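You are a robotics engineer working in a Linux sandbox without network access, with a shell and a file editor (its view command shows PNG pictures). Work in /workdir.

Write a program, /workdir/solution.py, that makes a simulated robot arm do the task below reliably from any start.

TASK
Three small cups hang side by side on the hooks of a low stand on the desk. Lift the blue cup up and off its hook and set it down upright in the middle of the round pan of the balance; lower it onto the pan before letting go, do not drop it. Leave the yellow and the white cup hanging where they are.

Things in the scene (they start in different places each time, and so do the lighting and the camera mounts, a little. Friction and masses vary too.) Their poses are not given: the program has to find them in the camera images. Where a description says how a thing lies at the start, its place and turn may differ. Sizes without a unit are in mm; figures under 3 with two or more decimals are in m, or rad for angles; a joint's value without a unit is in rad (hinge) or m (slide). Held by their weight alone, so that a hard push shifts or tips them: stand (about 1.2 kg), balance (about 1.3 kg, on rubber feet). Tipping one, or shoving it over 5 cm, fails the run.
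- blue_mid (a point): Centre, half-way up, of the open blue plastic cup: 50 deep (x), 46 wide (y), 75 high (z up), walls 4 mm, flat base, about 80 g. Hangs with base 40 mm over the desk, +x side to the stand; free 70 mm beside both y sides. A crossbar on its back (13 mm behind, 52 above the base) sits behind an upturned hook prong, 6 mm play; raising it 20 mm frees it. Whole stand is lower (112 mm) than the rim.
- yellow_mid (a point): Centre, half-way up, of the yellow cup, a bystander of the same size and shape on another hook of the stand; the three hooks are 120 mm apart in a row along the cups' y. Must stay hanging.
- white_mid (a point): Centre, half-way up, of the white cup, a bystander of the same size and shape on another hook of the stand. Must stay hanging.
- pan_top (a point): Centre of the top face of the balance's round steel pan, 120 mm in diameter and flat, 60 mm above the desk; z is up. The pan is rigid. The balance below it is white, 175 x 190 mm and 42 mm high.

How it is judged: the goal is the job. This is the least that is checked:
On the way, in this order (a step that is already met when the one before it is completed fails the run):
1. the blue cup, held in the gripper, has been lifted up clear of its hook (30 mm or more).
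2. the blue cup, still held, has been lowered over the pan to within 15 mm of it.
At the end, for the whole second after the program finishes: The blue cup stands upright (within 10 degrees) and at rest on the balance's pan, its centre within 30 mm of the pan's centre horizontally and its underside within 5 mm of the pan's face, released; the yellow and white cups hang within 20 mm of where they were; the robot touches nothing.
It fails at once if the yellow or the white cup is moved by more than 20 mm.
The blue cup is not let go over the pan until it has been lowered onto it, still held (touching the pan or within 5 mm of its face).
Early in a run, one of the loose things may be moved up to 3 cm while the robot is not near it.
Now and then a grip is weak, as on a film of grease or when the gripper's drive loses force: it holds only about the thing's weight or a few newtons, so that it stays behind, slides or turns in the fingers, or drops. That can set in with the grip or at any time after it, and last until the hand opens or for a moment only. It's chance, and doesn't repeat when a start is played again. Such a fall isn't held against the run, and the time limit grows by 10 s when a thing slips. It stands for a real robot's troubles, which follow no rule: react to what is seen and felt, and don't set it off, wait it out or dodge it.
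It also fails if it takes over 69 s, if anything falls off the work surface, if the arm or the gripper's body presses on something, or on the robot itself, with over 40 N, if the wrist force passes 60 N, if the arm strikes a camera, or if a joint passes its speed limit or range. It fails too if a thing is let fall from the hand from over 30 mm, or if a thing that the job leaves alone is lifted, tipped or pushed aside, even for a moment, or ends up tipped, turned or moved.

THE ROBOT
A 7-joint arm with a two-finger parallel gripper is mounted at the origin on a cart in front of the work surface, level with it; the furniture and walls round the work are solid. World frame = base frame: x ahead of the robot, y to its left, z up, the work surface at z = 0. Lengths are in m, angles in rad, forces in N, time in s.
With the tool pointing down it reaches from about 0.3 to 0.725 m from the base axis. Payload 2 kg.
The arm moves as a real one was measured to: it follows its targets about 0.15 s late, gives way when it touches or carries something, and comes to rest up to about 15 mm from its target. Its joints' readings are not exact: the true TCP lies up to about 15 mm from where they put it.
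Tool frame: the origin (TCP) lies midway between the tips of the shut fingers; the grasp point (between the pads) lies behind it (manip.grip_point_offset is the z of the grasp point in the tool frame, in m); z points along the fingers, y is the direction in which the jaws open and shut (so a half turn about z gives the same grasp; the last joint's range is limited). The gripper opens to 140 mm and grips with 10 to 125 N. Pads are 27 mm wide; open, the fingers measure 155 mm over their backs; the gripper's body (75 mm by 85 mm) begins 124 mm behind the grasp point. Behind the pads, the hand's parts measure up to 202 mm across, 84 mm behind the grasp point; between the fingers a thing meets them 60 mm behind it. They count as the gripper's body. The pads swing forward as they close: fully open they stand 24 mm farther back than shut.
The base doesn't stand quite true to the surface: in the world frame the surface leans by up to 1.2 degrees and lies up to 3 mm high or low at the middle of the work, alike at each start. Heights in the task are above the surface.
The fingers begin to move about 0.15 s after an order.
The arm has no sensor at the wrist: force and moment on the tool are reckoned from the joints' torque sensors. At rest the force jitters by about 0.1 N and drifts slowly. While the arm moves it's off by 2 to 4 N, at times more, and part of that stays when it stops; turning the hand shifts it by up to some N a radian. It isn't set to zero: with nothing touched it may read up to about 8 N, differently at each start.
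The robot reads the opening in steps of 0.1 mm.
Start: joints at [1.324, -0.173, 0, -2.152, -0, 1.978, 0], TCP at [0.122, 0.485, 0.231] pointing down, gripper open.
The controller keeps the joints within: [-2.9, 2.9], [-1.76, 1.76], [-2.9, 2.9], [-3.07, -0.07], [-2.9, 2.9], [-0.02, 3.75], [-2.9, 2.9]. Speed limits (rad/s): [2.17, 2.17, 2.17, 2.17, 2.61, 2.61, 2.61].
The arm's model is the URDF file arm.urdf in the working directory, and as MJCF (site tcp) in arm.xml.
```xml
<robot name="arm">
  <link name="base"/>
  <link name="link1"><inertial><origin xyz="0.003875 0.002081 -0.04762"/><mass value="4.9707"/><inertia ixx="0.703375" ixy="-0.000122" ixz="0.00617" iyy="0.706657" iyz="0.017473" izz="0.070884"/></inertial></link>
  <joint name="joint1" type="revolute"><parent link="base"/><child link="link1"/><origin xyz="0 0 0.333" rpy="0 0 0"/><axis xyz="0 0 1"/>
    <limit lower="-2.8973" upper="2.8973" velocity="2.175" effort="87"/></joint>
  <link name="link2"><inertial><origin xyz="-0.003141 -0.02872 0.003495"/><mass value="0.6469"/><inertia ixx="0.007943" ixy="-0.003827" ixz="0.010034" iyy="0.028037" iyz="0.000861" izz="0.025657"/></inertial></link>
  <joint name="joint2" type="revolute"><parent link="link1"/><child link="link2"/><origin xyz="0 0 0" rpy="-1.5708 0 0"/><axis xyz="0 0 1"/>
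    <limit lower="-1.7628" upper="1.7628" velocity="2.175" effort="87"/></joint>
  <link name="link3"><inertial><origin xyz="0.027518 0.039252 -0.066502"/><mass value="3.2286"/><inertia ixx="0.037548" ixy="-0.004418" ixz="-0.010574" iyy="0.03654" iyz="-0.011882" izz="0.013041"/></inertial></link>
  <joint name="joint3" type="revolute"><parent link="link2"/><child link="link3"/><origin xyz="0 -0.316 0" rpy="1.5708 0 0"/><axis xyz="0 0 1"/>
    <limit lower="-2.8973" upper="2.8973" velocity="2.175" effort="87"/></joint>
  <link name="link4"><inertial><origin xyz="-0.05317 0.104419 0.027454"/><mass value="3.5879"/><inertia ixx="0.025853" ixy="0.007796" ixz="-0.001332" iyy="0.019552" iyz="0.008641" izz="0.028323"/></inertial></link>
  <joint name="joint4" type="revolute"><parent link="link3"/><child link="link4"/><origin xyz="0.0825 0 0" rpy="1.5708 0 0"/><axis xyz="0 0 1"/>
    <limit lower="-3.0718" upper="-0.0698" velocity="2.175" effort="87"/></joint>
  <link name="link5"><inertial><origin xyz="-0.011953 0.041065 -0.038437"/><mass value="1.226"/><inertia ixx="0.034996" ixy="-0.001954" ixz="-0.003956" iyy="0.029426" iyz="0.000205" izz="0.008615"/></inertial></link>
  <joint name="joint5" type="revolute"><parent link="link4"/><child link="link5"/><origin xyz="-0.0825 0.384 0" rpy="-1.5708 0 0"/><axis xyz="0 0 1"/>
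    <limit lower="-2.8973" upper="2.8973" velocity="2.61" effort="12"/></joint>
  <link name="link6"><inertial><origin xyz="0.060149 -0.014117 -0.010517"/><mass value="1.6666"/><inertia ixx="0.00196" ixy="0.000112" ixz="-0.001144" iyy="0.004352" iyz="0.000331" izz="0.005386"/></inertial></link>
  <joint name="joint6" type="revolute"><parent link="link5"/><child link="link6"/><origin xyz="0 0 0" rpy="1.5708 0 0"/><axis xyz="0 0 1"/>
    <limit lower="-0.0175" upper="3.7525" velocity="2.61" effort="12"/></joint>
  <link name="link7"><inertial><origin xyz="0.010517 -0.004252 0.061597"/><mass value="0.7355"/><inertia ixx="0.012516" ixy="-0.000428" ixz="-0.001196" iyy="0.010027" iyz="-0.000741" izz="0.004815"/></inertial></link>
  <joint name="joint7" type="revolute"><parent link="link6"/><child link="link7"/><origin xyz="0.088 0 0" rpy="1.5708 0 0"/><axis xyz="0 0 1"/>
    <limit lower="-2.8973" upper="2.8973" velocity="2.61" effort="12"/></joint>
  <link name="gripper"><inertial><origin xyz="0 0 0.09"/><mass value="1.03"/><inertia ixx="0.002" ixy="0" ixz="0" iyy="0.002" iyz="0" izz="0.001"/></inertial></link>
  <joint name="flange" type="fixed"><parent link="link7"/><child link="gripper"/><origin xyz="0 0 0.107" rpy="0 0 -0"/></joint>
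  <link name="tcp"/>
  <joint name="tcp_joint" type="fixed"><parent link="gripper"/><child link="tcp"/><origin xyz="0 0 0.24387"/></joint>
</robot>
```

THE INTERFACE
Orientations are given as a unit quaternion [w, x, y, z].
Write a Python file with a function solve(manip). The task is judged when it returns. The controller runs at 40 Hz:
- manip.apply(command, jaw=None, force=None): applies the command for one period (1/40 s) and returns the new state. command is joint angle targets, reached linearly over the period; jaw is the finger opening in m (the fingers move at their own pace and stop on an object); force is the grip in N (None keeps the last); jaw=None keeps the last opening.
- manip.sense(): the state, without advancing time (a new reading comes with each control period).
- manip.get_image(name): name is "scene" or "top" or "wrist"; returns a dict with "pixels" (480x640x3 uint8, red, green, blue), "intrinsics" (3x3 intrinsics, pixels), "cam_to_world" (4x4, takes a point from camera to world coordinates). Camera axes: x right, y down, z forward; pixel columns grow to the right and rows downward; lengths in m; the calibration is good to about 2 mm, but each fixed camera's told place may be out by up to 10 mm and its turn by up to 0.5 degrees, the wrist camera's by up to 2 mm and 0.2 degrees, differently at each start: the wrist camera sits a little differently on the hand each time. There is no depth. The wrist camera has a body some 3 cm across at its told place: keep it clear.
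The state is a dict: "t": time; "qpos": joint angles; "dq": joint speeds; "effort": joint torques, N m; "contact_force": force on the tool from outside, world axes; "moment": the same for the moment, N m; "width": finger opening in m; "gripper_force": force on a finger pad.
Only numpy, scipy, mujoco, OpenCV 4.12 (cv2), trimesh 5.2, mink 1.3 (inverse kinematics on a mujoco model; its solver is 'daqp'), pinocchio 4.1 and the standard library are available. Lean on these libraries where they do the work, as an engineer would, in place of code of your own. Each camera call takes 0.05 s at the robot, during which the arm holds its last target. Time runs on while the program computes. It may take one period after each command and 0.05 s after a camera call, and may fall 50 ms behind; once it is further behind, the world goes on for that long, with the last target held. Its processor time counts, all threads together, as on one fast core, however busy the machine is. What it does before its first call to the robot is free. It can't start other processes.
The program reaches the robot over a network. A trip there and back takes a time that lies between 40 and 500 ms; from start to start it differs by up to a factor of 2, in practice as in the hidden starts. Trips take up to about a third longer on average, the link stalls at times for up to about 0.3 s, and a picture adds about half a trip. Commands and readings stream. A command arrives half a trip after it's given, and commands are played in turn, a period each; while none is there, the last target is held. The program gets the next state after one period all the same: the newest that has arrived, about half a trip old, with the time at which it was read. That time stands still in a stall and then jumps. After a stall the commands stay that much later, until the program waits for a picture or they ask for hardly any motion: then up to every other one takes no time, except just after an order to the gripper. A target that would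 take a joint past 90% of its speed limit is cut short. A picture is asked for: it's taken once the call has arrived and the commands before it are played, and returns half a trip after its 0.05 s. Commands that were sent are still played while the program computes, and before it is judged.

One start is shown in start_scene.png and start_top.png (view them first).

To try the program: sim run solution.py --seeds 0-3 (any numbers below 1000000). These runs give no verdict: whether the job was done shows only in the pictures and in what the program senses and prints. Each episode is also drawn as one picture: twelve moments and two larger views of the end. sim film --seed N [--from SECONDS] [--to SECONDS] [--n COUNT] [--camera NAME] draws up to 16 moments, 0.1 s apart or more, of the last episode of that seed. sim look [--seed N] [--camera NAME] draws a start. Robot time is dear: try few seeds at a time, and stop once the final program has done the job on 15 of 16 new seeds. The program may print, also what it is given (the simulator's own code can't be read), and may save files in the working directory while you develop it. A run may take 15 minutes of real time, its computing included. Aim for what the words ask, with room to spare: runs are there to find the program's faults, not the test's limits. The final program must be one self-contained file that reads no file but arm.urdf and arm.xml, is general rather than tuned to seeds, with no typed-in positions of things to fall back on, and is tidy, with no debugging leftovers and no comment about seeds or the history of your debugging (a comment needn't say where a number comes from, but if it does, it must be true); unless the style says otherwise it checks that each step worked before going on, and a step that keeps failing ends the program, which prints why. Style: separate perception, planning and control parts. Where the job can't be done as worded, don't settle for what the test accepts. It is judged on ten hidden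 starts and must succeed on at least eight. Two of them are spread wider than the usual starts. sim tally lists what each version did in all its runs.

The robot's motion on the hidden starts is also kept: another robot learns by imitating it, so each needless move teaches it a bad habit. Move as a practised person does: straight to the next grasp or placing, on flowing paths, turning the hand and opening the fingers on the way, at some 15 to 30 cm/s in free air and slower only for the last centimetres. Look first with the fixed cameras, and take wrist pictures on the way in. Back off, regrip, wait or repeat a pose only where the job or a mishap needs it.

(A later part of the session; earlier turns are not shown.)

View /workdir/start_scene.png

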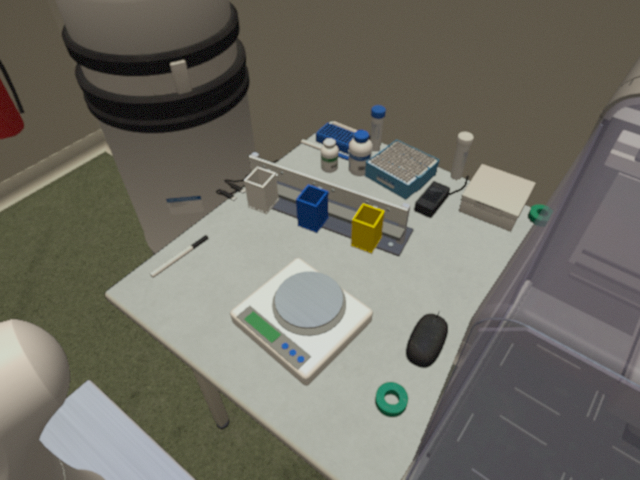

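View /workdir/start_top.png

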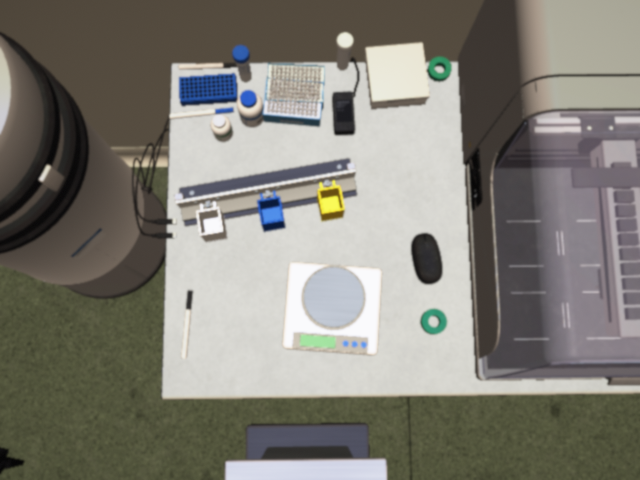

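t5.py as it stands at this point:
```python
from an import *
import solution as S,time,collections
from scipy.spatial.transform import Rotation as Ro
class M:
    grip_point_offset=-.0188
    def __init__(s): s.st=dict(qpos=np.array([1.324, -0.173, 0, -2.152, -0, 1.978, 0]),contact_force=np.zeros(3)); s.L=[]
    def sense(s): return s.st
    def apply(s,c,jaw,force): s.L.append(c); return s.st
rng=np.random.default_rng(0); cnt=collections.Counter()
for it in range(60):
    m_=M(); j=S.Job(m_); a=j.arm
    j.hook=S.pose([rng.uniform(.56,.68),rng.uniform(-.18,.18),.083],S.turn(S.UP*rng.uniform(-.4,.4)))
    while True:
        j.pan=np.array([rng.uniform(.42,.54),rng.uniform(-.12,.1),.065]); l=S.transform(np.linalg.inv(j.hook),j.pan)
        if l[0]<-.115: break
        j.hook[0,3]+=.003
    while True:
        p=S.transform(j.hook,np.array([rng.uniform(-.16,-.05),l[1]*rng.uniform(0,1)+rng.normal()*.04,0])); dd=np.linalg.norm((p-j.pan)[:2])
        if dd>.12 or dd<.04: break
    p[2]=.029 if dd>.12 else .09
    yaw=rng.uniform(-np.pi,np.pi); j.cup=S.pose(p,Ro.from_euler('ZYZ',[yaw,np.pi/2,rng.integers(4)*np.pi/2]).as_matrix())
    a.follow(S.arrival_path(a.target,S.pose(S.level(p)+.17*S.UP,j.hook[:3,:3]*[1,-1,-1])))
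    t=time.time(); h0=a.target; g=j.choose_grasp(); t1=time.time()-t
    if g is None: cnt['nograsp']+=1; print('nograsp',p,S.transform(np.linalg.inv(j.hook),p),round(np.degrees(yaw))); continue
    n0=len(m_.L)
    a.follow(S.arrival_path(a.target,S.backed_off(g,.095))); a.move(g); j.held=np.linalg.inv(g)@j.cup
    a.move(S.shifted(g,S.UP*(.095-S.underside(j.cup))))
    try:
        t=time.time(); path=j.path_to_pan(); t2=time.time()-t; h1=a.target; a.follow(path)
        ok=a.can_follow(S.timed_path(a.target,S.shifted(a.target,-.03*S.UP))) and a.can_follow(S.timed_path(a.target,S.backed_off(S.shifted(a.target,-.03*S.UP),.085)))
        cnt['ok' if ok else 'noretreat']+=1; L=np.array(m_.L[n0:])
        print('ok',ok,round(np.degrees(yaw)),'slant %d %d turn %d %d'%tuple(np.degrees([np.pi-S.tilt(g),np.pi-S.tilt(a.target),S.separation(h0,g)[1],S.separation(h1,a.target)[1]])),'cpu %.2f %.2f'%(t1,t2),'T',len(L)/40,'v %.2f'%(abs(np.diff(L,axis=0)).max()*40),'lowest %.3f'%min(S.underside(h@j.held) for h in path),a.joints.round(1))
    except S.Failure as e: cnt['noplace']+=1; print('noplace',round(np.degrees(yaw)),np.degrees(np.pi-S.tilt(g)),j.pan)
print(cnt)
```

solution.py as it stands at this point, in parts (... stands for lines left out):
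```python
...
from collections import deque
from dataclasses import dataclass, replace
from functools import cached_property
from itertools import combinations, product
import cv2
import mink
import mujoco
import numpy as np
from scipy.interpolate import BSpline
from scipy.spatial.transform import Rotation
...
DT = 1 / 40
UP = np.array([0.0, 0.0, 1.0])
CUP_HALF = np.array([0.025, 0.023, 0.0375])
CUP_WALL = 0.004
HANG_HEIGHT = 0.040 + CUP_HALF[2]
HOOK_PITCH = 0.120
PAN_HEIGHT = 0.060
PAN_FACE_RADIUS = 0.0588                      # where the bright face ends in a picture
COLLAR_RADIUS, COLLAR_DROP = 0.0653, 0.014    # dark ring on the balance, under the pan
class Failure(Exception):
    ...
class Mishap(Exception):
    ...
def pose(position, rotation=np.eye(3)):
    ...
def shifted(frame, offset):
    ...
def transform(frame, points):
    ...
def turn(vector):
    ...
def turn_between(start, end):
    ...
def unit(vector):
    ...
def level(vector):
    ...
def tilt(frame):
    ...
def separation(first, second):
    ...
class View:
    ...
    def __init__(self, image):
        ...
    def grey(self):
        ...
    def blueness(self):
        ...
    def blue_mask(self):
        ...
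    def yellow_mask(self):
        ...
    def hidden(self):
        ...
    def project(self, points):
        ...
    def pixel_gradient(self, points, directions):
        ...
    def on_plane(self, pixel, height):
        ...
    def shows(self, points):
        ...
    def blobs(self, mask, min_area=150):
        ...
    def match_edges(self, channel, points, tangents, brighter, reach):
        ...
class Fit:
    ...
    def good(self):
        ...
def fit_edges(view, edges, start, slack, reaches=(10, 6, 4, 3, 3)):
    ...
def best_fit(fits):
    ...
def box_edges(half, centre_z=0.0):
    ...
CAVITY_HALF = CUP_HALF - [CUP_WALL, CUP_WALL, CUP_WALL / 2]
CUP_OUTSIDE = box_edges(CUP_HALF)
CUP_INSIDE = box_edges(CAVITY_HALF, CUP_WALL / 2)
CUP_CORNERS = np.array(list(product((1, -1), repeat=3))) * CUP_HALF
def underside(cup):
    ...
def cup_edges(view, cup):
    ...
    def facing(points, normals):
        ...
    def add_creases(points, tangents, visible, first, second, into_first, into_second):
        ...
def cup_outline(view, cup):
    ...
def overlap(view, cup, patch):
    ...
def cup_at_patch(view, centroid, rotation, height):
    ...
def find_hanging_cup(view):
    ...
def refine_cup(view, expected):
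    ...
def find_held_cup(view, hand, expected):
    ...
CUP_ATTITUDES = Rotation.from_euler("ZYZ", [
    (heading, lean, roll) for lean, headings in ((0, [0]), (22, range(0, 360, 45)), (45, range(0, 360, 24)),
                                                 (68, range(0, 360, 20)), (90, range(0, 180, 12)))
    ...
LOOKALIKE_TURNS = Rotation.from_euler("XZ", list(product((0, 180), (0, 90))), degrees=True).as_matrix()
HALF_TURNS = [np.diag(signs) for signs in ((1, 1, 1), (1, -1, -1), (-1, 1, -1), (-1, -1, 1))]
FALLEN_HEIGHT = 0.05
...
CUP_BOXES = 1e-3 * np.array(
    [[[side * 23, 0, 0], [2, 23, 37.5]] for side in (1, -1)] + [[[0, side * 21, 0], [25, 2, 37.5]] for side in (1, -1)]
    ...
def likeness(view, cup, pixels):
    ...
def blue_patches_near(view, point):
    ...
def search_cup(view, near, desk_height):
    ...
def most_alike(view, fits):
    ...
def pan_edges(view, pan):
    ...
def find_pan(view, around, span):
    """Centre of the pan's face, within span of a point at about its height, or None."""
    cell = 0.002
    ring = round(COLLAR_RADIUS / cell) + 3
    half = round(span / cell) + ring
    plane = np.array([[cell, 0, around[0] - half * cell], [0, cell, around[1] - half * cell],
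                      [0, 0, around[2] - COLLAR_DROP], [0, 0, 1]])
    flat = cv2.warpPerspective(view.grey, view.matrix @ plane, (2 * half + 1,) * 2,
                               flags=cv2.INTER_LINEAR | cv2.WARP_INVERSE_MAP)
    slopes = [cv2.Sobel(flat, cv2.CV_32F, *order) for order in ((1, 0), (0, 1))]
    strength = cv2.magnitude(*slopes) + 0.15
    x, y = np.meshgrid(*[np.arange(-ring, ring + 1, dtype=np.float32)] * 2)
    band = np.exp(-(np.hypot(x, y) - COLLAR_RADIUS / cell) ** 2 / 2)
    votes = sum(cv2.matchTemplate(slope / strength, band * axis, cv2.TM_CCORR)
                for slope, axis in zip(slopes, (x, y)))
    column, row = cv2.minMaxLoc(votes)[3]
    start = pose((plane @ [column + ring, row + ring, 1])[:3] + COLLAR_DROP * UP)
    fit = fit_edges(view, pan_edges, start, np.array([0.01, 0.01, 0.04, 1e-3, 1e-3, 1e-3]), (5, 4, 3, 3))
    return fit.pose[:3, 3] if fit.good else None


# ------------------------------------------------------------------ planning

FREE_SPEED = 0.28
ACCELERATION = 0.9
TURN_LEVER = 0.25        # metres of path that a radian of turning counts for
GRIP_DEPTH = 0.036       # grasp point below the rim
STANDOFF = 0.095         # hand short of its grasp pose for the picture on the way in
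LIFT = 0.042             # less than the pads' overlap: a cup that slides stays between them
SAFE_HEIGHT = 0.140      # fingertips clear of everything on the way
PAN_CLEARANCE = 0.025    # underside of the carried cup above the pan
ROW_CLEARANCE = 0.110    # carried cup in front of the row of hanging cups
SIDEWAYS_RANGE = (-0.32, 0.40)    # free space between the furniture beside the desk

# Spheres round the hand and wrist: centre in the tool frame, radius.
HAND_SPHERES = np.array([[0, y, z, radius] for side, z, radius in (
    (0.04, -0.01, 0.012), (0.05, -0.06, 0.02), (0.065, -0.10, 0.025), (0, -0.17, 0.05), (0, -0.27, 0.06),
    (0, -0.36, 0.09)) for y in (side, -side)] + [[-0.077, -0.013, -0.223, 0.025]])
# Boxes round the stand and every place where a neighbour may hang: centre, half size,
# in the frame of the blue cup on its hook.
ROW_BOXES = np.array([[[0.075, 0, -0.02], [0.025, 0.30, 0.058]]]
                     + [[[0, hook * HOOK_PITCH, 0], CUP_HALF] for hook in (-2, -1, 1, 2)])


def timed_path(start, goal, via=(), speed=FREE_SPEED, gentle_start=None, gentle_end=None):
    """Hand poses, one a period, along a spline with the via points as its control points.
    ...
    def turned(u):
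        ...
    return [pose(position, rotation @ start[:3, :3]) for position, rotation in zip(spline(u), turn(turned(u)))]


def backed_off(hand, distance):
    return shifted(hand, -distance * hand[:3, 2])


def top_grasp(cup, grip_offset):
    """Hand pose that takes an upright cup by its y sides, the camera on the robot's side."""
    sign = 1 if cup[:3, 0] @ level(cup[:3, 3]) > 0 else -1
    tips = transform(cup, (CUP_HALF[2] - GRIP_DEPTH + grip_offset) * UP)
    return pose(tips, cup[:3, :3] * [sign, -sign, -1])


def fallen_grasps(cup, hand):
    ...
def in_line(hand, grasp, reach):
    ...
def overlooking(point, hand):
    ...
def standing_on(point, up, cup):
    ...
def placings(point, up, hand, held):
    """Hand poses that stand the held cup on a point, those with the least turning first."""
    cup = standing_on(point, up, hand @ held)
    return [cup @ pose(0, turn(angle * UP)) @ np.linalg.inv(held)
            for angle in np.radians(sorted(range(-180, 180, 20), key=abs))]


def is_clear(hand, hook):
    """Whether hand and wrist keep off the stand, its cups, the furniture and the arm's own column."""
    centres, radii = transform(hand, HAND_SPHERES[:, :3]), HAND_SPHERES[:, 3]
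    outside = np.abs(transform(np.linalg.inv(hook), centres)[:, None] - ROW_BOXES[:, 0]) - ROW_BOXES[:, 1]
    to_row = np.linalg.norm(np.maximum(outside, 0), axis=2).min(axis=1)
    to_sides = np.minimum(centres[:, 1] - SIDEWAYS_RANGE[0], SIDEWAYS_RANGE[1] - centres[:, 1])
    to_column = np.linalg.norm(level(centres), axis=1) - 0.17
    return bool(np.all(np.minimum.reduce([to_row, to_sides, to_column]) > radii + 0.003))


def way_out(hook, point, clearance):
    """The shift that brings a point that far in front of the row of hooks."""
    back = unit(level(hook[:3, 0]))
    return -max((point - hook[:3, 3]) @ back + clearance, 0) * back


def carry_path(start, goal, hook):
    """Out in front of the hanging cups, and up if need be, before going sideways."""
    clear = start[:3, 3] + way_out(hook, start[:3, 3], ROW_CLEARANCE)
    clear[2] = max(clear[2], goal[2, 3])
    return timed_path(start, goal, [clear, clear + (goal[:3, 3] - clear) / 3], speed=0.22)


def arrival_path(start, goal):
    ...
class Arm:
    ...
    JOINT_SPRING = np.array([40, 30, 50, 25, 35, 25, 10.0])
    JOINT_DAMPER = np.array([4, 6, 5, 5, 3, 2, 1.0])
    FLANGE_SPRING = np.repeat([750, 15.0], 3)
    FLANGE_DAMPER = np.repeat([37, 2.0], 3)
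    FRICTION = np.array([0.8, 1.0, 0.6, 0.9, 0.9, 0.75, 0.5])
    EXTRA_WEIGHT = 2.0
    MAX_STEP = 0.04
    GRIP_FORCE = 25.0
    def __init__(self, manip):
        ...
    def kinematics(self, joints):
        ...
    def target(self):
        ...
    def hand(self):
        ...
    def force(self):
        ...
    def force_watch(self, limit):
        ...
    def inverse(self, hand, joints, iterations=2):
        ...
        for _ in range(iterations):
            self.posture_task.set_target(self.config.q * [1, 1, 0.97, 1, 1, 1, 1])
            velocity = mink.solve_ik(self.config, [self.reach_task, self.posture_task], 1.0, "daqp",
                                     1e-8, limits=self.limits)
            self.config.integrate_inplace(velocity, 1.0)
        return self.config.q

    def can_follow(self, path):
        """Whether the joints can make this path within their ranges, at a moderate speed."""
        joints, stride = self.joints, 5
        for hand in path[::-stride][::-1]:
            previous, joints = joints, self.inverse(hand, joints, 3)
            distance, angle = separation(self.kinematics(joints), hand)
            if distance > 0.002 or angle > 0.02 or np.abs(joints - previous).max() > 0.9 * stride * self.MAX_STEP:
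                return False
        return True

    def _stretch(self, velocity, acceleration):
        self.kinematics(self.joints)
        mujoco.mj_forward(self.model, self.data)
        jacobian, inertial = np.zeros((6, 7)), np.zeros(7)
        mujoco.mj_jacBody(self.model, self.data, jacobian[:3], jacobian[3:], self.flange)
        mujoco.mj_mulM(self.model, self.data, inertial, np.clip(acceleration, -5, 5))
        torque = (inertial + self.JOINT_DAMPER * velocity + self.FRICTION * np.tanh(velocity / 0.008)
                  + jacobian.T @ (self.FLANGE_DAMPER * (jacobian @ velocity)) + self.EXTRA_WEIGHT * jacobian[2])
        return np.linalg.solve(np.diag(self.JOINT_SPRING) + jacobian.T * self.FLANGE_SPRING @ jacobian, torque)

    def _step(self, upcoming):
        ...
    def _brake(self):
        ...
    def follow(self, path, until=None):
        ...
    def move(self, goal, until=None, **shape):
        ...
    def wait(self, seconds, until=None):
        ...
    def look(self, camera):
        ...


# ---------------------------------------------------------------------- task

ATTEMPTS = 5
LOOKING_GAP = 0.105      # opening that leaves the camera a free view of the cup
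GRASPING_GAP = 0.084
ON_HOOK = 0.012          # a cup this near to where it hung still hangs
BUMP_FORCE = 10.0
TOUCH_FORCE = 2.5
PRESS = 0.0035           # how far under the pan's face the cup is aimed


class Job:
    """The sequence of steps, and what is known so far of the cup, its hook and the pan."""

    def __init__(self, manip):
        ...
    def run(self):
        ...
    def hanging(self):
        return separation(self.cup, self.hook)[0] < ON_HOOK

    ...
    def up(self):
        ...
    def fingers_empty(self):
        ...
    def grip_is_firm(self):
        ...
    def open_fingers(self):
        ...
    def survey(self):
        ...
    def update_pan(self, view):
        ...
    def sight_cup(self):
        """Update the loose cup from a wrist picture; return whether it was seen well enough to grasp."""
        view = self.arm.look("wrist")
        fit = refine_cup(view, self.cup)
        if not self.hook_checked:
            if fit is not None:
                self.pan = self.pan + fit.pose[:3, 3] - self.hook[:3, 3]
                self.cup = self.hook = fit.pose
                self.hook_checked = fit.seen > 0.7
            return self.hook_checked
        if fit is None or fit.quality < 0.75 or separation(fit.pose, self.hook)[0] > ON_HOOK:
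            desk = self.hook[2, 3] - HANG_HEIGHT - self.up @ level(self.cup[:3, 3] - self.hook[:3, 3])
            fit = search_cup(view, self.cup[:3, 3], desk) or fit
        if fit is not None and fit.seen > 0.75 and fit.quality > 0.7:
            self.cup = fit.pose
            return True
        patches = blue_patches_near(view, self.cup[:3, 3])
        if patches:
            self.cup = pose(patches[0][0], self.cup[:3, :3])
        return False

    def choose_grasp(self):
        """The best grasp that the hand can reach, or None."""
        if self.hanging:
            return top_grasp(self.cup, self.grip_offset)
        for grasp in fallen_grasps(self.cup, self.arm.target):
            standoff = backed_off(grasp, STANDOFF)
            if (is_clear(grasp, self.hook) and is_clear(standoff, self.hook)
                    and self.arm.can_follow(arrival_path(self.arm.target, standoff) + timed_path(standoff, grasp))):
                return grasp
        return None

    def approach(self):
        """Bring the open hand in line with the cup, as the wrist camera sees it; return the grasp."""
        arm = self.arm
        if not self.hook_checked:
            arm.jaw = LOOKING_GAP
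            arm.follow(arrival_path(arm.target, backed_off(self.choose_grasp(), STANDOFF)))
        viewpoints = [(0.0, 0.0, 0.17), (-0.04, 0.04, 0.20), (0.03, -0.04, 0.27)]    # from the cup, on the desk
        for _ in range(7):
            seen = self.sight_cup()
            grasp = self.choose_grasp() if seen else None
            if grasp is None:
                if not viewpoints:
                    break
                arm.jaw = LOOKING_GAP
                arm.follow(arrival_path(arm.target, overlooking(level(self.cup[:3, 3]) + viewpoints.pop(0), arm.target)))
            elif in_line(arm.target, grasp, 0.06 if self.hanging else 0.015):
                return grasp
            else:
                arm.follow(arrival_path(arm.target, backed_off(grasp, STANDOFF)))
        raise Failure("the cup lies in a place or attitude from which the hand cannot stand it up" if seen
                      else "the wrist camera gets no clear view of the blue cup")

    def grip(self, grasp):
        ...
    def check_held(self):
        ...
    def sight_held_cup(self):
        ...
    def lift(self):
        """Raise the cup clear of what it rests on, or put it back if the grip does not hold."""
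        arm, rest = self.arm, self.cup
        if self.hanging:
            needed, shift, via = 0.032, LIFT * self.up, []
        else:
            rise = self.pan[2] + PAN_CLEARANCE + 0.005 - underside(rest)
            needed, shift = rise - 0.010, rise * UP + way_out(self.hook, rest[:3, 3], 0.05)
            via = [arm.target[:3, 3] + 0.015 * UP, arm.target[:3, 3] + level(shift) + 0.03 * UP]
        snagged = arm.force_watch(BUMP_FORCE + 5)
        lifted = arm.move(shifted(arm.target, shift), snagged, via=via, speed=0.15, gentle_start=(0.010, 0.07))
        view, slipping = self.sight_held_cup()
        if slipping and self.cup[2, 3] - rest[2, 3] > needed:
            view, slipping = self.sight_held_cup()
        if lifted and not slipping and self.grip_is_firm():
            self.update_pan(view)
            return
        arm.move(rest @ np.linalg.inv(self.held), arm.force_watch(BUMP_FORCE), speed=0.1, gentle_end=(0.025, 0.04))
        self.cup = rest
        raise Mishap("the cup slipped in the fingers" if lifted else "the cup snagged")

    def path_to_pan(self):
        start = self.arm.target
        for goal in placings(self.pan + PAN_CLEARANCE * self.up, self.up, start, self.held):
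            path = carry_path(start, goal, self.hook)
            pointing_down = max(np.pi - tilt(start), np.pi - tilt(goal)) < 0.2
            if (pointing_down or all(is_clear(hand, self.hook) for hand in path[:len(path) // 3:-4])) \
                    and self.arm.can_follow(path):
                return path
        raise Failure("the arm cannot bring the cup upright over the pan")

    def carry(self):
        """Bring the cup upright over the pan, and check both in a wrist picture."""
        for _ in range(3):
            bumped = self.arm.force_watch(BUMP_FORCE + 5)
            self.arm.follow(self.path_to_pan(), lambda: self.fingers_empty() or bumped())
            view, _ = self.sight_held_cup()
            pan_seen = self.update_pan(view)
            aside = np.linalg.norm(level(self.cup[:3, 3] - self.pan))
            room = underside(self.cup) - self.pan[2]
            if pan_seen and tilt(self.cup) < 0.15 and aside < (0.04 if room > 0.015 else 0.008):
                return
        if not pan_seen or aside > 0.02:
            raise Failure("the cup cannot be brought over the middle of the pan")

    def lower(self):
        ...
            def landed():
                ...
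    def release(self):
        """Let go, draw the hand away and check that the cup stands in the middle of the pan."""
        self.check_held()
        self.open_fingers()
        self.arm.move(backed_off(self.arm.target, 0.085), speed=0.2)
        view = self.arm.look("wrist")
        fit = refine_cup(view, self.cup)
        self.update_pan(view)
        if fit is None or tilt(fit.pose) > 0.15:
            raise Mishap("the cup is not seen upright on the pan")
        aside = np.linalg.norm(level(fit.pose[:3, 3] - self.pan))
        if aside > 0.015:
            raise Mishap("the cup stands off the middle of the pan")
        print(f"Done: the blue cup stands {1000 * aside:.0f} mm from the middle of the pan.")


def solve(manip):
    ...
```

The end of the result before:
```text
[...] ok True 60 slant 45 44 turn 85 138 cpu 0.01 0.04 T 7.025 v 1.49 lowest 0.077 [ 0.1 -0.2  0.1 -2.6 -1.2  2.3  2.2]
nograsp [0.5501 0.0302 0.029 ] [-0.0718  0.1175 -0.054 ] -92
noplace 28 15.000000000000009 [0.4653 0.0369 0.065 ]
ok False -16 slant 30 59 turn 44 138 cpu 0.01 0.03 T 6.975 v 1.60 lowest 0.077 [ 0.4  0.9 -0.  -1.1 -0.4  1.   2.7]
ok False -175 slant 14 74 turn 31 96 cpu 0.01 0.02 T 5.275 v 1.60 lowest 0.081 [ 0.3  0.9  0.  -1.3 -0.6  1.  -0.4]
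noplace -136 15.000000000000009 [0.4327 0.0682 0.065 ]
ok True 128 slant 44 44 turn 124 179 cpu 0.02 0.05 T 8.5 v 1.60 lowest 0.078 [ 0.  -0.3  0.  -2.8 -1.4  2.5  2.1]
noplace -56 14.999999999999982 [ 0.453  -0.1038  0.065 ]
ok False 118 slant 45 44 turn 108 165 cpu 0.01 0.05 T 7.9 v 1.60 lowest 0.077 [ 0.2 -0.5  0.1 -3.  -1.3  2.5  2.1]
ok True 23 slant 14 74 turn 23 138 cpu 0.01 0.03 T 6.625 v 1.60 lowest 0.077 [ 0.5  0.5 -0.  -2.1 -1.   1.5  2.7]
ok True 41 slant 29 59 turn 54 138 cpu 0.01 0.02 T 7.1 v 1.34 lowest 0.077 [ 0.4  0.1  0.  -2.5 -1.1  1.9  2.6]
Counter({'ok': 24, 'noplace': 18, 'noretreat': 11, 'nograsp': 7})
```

```bash
cd /workdir; python - <<'E'
p='parts/2_plan.py'; s=open(p).read()
s=s.replace("SIDEWAYS_RANGE = (-0.32, 0.40)    # free space between the furniture beside the desk\n","""RETREAT = 0.085
""")
s=s.replace('''# Boxes round the stand''','''# Keep-out boxes (centre, half size) for the fixed furniture right and left of the desk.
FURNITURE_BOXES = np.array([[[0.7, -0.72, 0], [0.5, 0.4, 0.6]], [[0.85, 0.7, 0], [0.31, 0.3, 0.8]]])
# Boxes round the stand''').replace('''may hang: centre, half size,
# in the frame of the blue cup on its hook.''','''may hang, in the frame of the
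# blue cup on its hook.''')
a=s.index("def is_clear"); b=s.index("def way_out")
s=s[:a]+'''def distance_to_boxes(points, boxes):
    outside = np.abs(points[:, None] - boxes[:, 0]) - boxes[:, 1]
    return np.linalg.norm(np.maximum(outside, 0), axis=2).min(axis=1)


def is_clear(hand, hook):
    """Whether hand and wrist keep off the stand, its cups, the furniture and the arm's own column."""
    centres, radii = transform(hand, HAND_SPHERES[:, :3]), HAND_SPHERES[:, 3]
    to_row = distance_to_boxes(transform(np.linalg.inv(hook), centres), ROW_BOXES)
    to_column = np.linalg.norm(level(centres), axis=1) - 0.14
    return bool(np.all(np.minimum.reduce([to_row, distance_to_boxes(centres, FURNITURE_BOXES), to_column])
                       > radii + 0.003))


'''+s[b:]
s=s.replace('''def carry_path(''','''def lift_path(start, cup, hook, pan):
    """Straight up off the hook; from elsewhere out from under the stand and up to carrying height."""
    if is_hanging(cup, hook):
        shift, via = LIFT * hook[:3, 2], []
    else:
        shift = (pan[2] + PAN_CLEARANCE + 0.005 - underside(cup)) * UP + way_out(hook, cup[:3, 3], 0.05)
        via = [start[:3, 3] + 0.015 * UP, start[:3, 3] + level(shift) + 0.03 * UP]
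    return timed_path(start, shifted(start, shift), via, speed=0.15, gentle_start=(0.010, 0.07))


def carry_path(''')
s=s.replace('''def top_grasp(''','''def is_hanging(cup, hook):
    return separation(cup, hook)[0] < 0.012


def top_grasp(''')
s+='''def plan_carry(arm, joints, held, hook, pan):
    """A path from those joint angles that brings the cup upright over the pan, or None."""
    start, up = arm.kinematics(joints), hook[:3, 2]
    for goal in placings(pan + PAN_CLEARANCE * up, up, start, held):
        slanted = min(tilt(start), tilt(goal)) < np.pi - 0.2
        lowered = shifted(goal, -PAN_CLEARANCE * up)
        if slanted and not is_clear(lowered, hook):
            continue
        path = carry_path(start, goal, hook)
        if slanted and not all(is_clear(hand, hook) for hand in path[:len(path) // 4:-4]):
            continue
        if arm.rehearse(path + timed_path(goal, shifted(lowered, RETREAT * up), [lowered[:3, 3]]), joints) is not None:
            return path
    return None


def plan_regrasp(arm, cup, hook, pan):
    """The best grasp of a fallen cup from which it can be stood on the pan, or None."""
    for grasp in fallen_grasps(cup, arm.target):
        standoff = backed_off(grasp, STANDOFF)
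        if not (is_clear(grasp, hook) and is_clear(standoff, hook)):
            continue
        path = arrival_path(arm.target, standoff) + timed_path(standoff, grasp) + lift_path(grasp, cup, hook, pan)
        joints = arm.rehearse(path, arm.joints)
        if joints is not None and plan_carry(arm, joints, np.linalg.inv(grasp) @ cup, hook, pan):
            return grasp
    return None


'''
open(p,'w').write(s)

p='parts/3_ctrl.py'; s=open(p).read()
a=s.index("    def can_follow"); b=s.index("    def _stretch")
s=s[:a]+'''    def rehearse(self, path, joints):
        """The joint angles at the path's end, or None if it takes too much of their range or speed."""
        stride = 5
        for hand in path[::-stride][::-1]:
            previous, joints = joints, self.inverse(hand, joints, 3)
            distance, angle = separation(self.kinematics(joints), hand)
            if distance > 0.002 or angle > 0.02 or np.abs(joints - previous).max() > stride * self.MAX_STEP:
                return None
        return joints

'''+s[b:]
open(p,'w').write(s)

p='parts/4_task.py'; s=open(p).read()
s=s.replace("ON_HOOK = 0.012          # a cup this near to where it hung still hangs\n","")
s=s.replace("separation(self.cup, self.hook)[0] < ON_HOOK","is_hanging(self.cup, self.hook)").replace("separation(fit.pose, self.hook)[0] > ON_HOOK","not is_hanging(fit.pose, self.hook)")
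a=s.index("        for grasp in fallen_grasps"); b=s.index("    def approach")
s=s[:a]+"        return plan_regrasp(self.arm, self.cup, self.hook, self.pan)\n\n"+s[b:]
a=s.index("        if self.hanging:\n            needed"); b=s.index("        if lifted and not")
s=s[:a]+'''        path = lift_path(arm.target, rest, self.hook, self.pan)
        lifted = arm.follow(path, arm.force_watch(SNAG_FORCE))
        view, slipping = self.sight_held_cup()
        if slipping and self.cup[2, 3] - rest[2, 3] > path[-1][2, 3] - path[0][2, 3] - 0.010:
            view, slipping = self.sight_held_cup()    # a small slip is harmless if it has stopped
'''+s[b:]
a=s.index("    def path_to_pan"); b=s.index("    def carry")
s=s[:a]+s[b:]
s=s.replace('''            bumped = self.arm.force_watch(BUMP_FORCE + 5)
            self.arm.follow(self.path_to_pan(), lambda: self.fingers_empty() or bumped())
''','''            path = plan_carry(self.arm, self.arm.joints, self.held, self.hook, self.pan)
            if path is None:
                raise Failure("the arm cannot bring the cup upright over the pan")
            snagged = self.arm.force_watch(SNAG_FORCE)
            self.arm.follow(path, lambda: self.fingers_empty() or snagged())
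''').replace("TOUCH_FORCE =","SNAG_FORCE = 14.0\nTOUCH_FORCE =")
s=s.replace("self.arm.move(backed_off(self.arm.target, 0.085), speed=0.2)","self.arm.move(shifted(self.arm.target, RETREAT * self.up), speed=0.2)")
open(p,'w').write(s)
s=open('t5.py').read()
s=s.replace("a.move(S.shifted(g,S.UP*(.095-S.underside(j.cup))))","a.follow(S.lift_path(g,j.cup,j.hook,j.pan))").replace("j.path_to_pan()","S.plan_carry(a,a.joints,j.held,j.hook,j.pan)").replace("h1=a.target; a.follow(path)","h1=a.target\n        if not path: raise S.Failure()\n        a.follow(path)")
import re
s=re.sub(r"ok=a.can_follow.*","ok=True",s).replace("rng.uniform(-.16,-.05)","rng.uniform(-.17,-.07)").replace("round(np.degrees(yaw))); continue","round(np.degrees(yaw)),t1); continue")
open('t5.py','w').write(s)
E
cat parts/*.py > solution.py; python t5.py
```

```text
ok True 16 slant 15 74 turn 39 125 cpu 0.04 0.02 T 6.9 v 1.50 lowest 0.078 [ 0.8  0.5  0.  -2.  -0.8  1.4  2.7]
ok True -135 slant 14 74 turn 151 104 cpu 0.03 0.01 T 8.2 v 1.56 lowest 0.080 [ 0.7  0.4  0.1 -2.2 -1.   1.5  2.7]
ok True -94 slant 45 44 turn 106 91 cpu 0.03 0.01 T 6.475 v 1.60 lowest 0.082 [ 0.5  0.1  0.2 -2.3 -0.8  1.9  2.4]
ok True 46 slant 45 44 turn 75 89 cpu 0.02 0.01 T 6.8 v 1.55 lowest 0.084 [-0.1 -0.3 -0.1 -2.8  1.4  2.5 -2.1]
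ok True -21 slant 15 74 turn 43 104 cpu 0.04 0.02 T 6.475 v 1.60 lowest 0.080 [ 0.6  0.4  0.  -2.2 -1.1  1.6  2.7]
ok True 154 slant 14 74 turn 34 138 cpu 0.03 0.01 T 6.25 v 1.39 lowest 0.077 [ 0.7  0.5  0.  -2.1 -0.9  1.4 -0.4]
ok True -49 slant 44 45 turn 52 90 cpu 0.02 0.01 T 5.65 v 1.60 lowest 0.083 [ 0.3 -0.3  0.3 -2.8 -1.   2.3  2.2]
nograsp [ 0.5014 -0.1117  0.09  ] [-0.143  -0.0073  0.007 ] 4 0.05470871925354004
ok True -40 slant 45 44 turn 54 91 cpu 0.03 0.02 T 5.725 v 1.60 lowest 0.082 [ 0.5 -0.1  0.2 -2.5 -0.9  2.1  2.3]
ok True 133 slant 45 44 turn 140 125 cpu 0.05 0.03 T 8.55 v 1.44 lowest 0.077 [-0.1 -0.2 -0.1 -2.7  1.5  2.6 -2.1]
ok True 37 slant 15 74 turn 54 152 cpu 0.04 0.03 T 6.725 v 1.44 lowest 0.077 [ 0.5  0.7 -0.  -1.7 -0.9  1.4  2.6]
nograsp [ 0.5818 -0.1031  0.029 ] [-0.0706  0.0748 -0.054 ] -28 0.002325773239135742
nograsp [ 0.5134 -0.1167  0.029 ] [-0.1475  0.0573 -0.054 ] 15 0.13363218307495117
ok True -27 slant 15 74 turn 41 114 cpu 0.04 0.03 T 6.625 v 1.50 lowest 0.079 [ 0.5  0.6  0.  -1.8 -0.8  1.3  2.7]
ok True 113 slant 45 44 turn 100 89 cpu 0.03 0.01 T 6.45 v 1.60 lowest 0.083 [-0.2  0.2 -0.1 -2.1  0.6  1.7 -2.6]
ok True 131 slant 44 44 turn 139 179 cpu 0.11 0.08 T 8.8 v 1.60 lowest 0.077 [ 0.  -0.3  0.  -2.7 -1.4  2.5  2.1]
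ok True 20 slant 15 74 turn 15 125 cpu 0.05 0.03 T 5.675 v 1.60 lowest 0.078 [ 0.7  0.4  0.1 -2.2 -0.9  1.5  2.7]
ok True 177 slant 29 59 turn 32 96 cpu 0.04 0.03 T 5.425 v 1.60 lowest 0.081 [ 0.1  0.9  0.  -1.1 -0.5  1.1 -0.5]
ok True -57 slant 14 74 turn 62 91 cpu 0.03 0.02 T 5.725 v 1.57 lowest 0.083 [ 0.4  0.4  0.1 -2.3 -1.2  1.7  2.7]
ok True -38 slant 29 59 turn 47 91 cpu 0.02 0.01 T 6.475 v 1.60 lowest 0.082 [ 0.3 -0.2  0.  -2.8 -1.5  2.1  2.5]
ok True 160 slant 14 74 turn 30 138 cpu 0.03 0.01 T 6.95 v 1.58 lowest 0.077 [-0.6  0.  -0.2 -2.8  1.6  1.9  0.3]
ok True -64 slant 29 59 turn 65 89 cpu 0.02 0.01 T 6.55 v 1.33 lowest 0.083 [ 0.7  0.2  0.  -2.4 -1.1  1.9  2.5]
nograsp [ 0.5927 -0.0503  0.029 ] [-0.0742  0.0557 -0.054 ] 27 0.057967185974121094
ok True 70 slant 29 60 turn 59 138 cpu 0.05 0.04 T 7.45 v 1.53 lowest 0.077 [ 0.4 -0.1 -0.  -2.7 -1.5  2.2  2.5]
ok True -110 slant 29 60 turn 113 90 cpu 0.03 0.01 T 7.3 v 1.60 lowest 0.084 [ 0.4  0.5  0.  -1.8 -0.7  1.5  2.6]
ok True 124 slant 45 44 turn 114 89 cpu 0.03 0.01 T 6.6 v 1.60 lowest 0.084 [-0.3  0.5 -0.1 -1.7  0.5  1.5 -2.6]
ok True 142 slant 44 44 turn 141 114 cpu 0.06 0.04 T 8.275 v 1.49 lowest 0.078 [-0.1 -0.2 -0.1 -2.6  1.2  2.3 -2.2]
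nograsp [ 0.4616 -0.053   0.09  ] [-0.1423 -0.0714  0.007 ] 10 0.05572366714477539
ok True -71 slant 15 74 turn 80 89 cpu 0.03 0.01 T 5.925 v 1.40 lowest 0.084 [ 0.5  0.3  0.1 -2.3 -1.2  1.7  2.7]
ok True 170 slant 30 59 turn 30 104 cpu 0.03 0.04 T 5.525 v 1.60 lowest 0.079 [-0.2  0.5 -0.1 -1.8  0.8  1.5  0.6]
ok True 25 slant 14 75 turn 24 114 cpu 0.04 0.02 T 6.375 v 1.60 lowest 0.079 [ 0.8  0.3 -0.  -2.4 -1.3  1.7  2.7]
ok True 62 slant 29 59 turn 76 138 cpu 0.04 0.03 T 6.925 v 1.60 lowest 0.077 [ 0.6 -0.   0.1 -2.6 -1.2  2.   2.6]
ok True 40 slant 29 59 turn 36 125 cpu 0.04 0.03 T 6.825 v 1.60 lowest 0.078 [ 0.4 -0.2  0.  -2.8 -1.4  2.1  2.6]
ok True -64 slant 14 74 turn 68 89 cpu 0.03 0.01 T 6.6 v 1.60 lowest 0.084 [ 0.6  0.4  0.1 -2.2 -1.2  1.6  2.7]
ok True 80 slant 30 59 turn 67 104 cpu 0.03 0.02 T 6.875 v 1.60 lowest 0.080 [-0.3  0.8  0.  -1.2  0.4  1.1 -2.7]
ok True 61 slant 15 74 turn 58 152 cpu 0.05 0.03 T 7.675 v 1.47 lowest 0.077 [ 0.8  0.4 -0.  -2.2 -0.9  1.5  2.7]
ok True 84 slant 44 44 turn 86 104 cpu 0.03 0.02 T 7.625 v 1.57 lowest 0.079 [-0.2  0.5  0.1 -1.7  0.4  1.5 -2.7]
ok True -10 slant 29 59 turn 36 104 cpu 0.04 0.02 T 5.65 v 1.60 lowest 0.079 [ 0.4 -0.   0.2 -2.6 -1.2  1.9  2.6]
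ok True 162 slant 29 59 turn 45 104 cpu 0.04 0.03 T 5.725 v 1.60 lowest 0.080 [ 0.2  1.  -0.  -1.  -0.6  1.1 -0.6]
ok True 127 slant 15 74 turn 62 165 cpu 0.06 0.02 T 8.15 v 1.46 lowest 0.078 [ 0.7  0.4  0.1 -2.3 -1.   1.5 -0.4]
ok True 79 slant 29 59 turn 72 89 cpu 0.02 0.01 T 5.925 v 1.47 lowest 0.084 [-0.3  0.1 -0.1 -2.4  1.1  1.9 -2.5]
nograsp [ 0.5328 -0.1315  0.029 ] [-0.0898  0.0076 -0.054 ] -41 0.049044132232666016
ok True 24 slant 30 59 turn 30 114 cpu 0.04 0.03 T 5.75 v 1.60 lowest 0.079 [ 0.5 -0.1  0.2 -2.7 -1.2  2.   2.6]
nograsp [ 0.5136 -0.2338  0.029 ] [-0.1346 -0.0162 -0.054 ] -94 0.002381563186645508
ok True -22 slant 29 59 turn 51 104 cpu 0.04 0.02 T 5.85 v 1.53 lowest 0.080 [ 0.4  0.2  0.1 -2.3 -1.   1.8  2.6]
ok True 25 slant 29 59 turn 49 125 cpu 0.06 0.04 T 6.2 v 1.36 lowest 0.078 [ 0.6  0.3  0.  -2.2 -1.   1.8  2.5]
nograsp [ 0.5607 -0.1236  0.029 ] [-0.0805 -0.0108 -0.054 ] -115 0.002420663833618164
ok True 139 slant 14 74 turn 30 114 cpu 0.03 0.01 T 5.675 v 1.60 lowest 0.079 [-0.5  0.1 -0.1 -2.7  1.4  1.8  0.3]
ok True 142 slant 45 44 turn 136 96 cpu 0.04 0.02 T 7.1 v 1.60 lowest 0.081 [-0.2  0.2 -0.1 -2.1  0.7  1.8 -2.5]
ok True 52 slant 45 44 turn 60 89 cpu 0.02 0.01 T 5.775 v 1.60 lowest 0.084 [-0.2 -0.2 -0.2 -2.7  1.1  2.3 -2.2]
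ok True 65 slant 45 45 turn 80 114 cpu 0.05 0.04 T 6.6 v 1.60 lowest 0.078 [-0.3  0.7  0.1 -1.3  0.2  1.3 -2.8]
ok True -3 slant 29 59 turn 34 104 cpu 0.04 0.02 T 5.6 v 1.60 lowest 0.079 [ 0.7  0.1  0.1 -2.5 -1.   1.8  2.6]
ok True -99 slant 14 74 turn 79 91 cpu 0.02 0.01 T 6.025 v 1.60 lowest 0.082 [ 0.5  1.  -0.  -1.1 -0.7  1.   2.5]
nograsp [ 0.5522 -0.0222  0.029 ] [-0.0872 -0.1104 -0.054 ] -75 0.0023708343505859375
ok True 126 slant 45 44 turn 148 104 cpu 0.05 0.02 T 8.175 v 1.54 lowest 0.079 [-0.2 -0.1 -0.  -2.5  1.1  2.2 -2.2]
ok True 33 slant 44 44 turn 61 125 cpu 0.04 0.03 T 6.425 v 1.59 lowest 0.077 [ 0.  -0.3  0.1 -2.8 -1.1  2.3  2.2]
ok True 114 slant 45 44 turn 135 91 cpu 0.03 0.01 T 7.75 v 1.60 lowest 0.081 [-0.3  0.5 -0.  -1.7  0.4  1.5 -2.7]
ok True -48 slant 29 59 turn 65 91 cpu 0.03 0.02 T 6.625 v 1.48 lowest 0.082 [ 0.4 -0.   0.1 -2.6 -1.2  2.   2.6]
ok True -174 slant 14 74 turn 20 138 cpu 0.03 0.02 T 6.75 v 1.49 lowest 0.077 [ 0.8  0.3  0.1 -2.5 -1.3  1.7 -0.4]
ok True -37 slant 45 44 turn 53 89 cpu 0.02 0.01 T 6.45 v 1.50 lowest 0.083 [ 0.4 -0.4  0.1 -2.9 -1.2  2.4  2.1]
Counter({'ok': 51, 'nograsp': 9})
```

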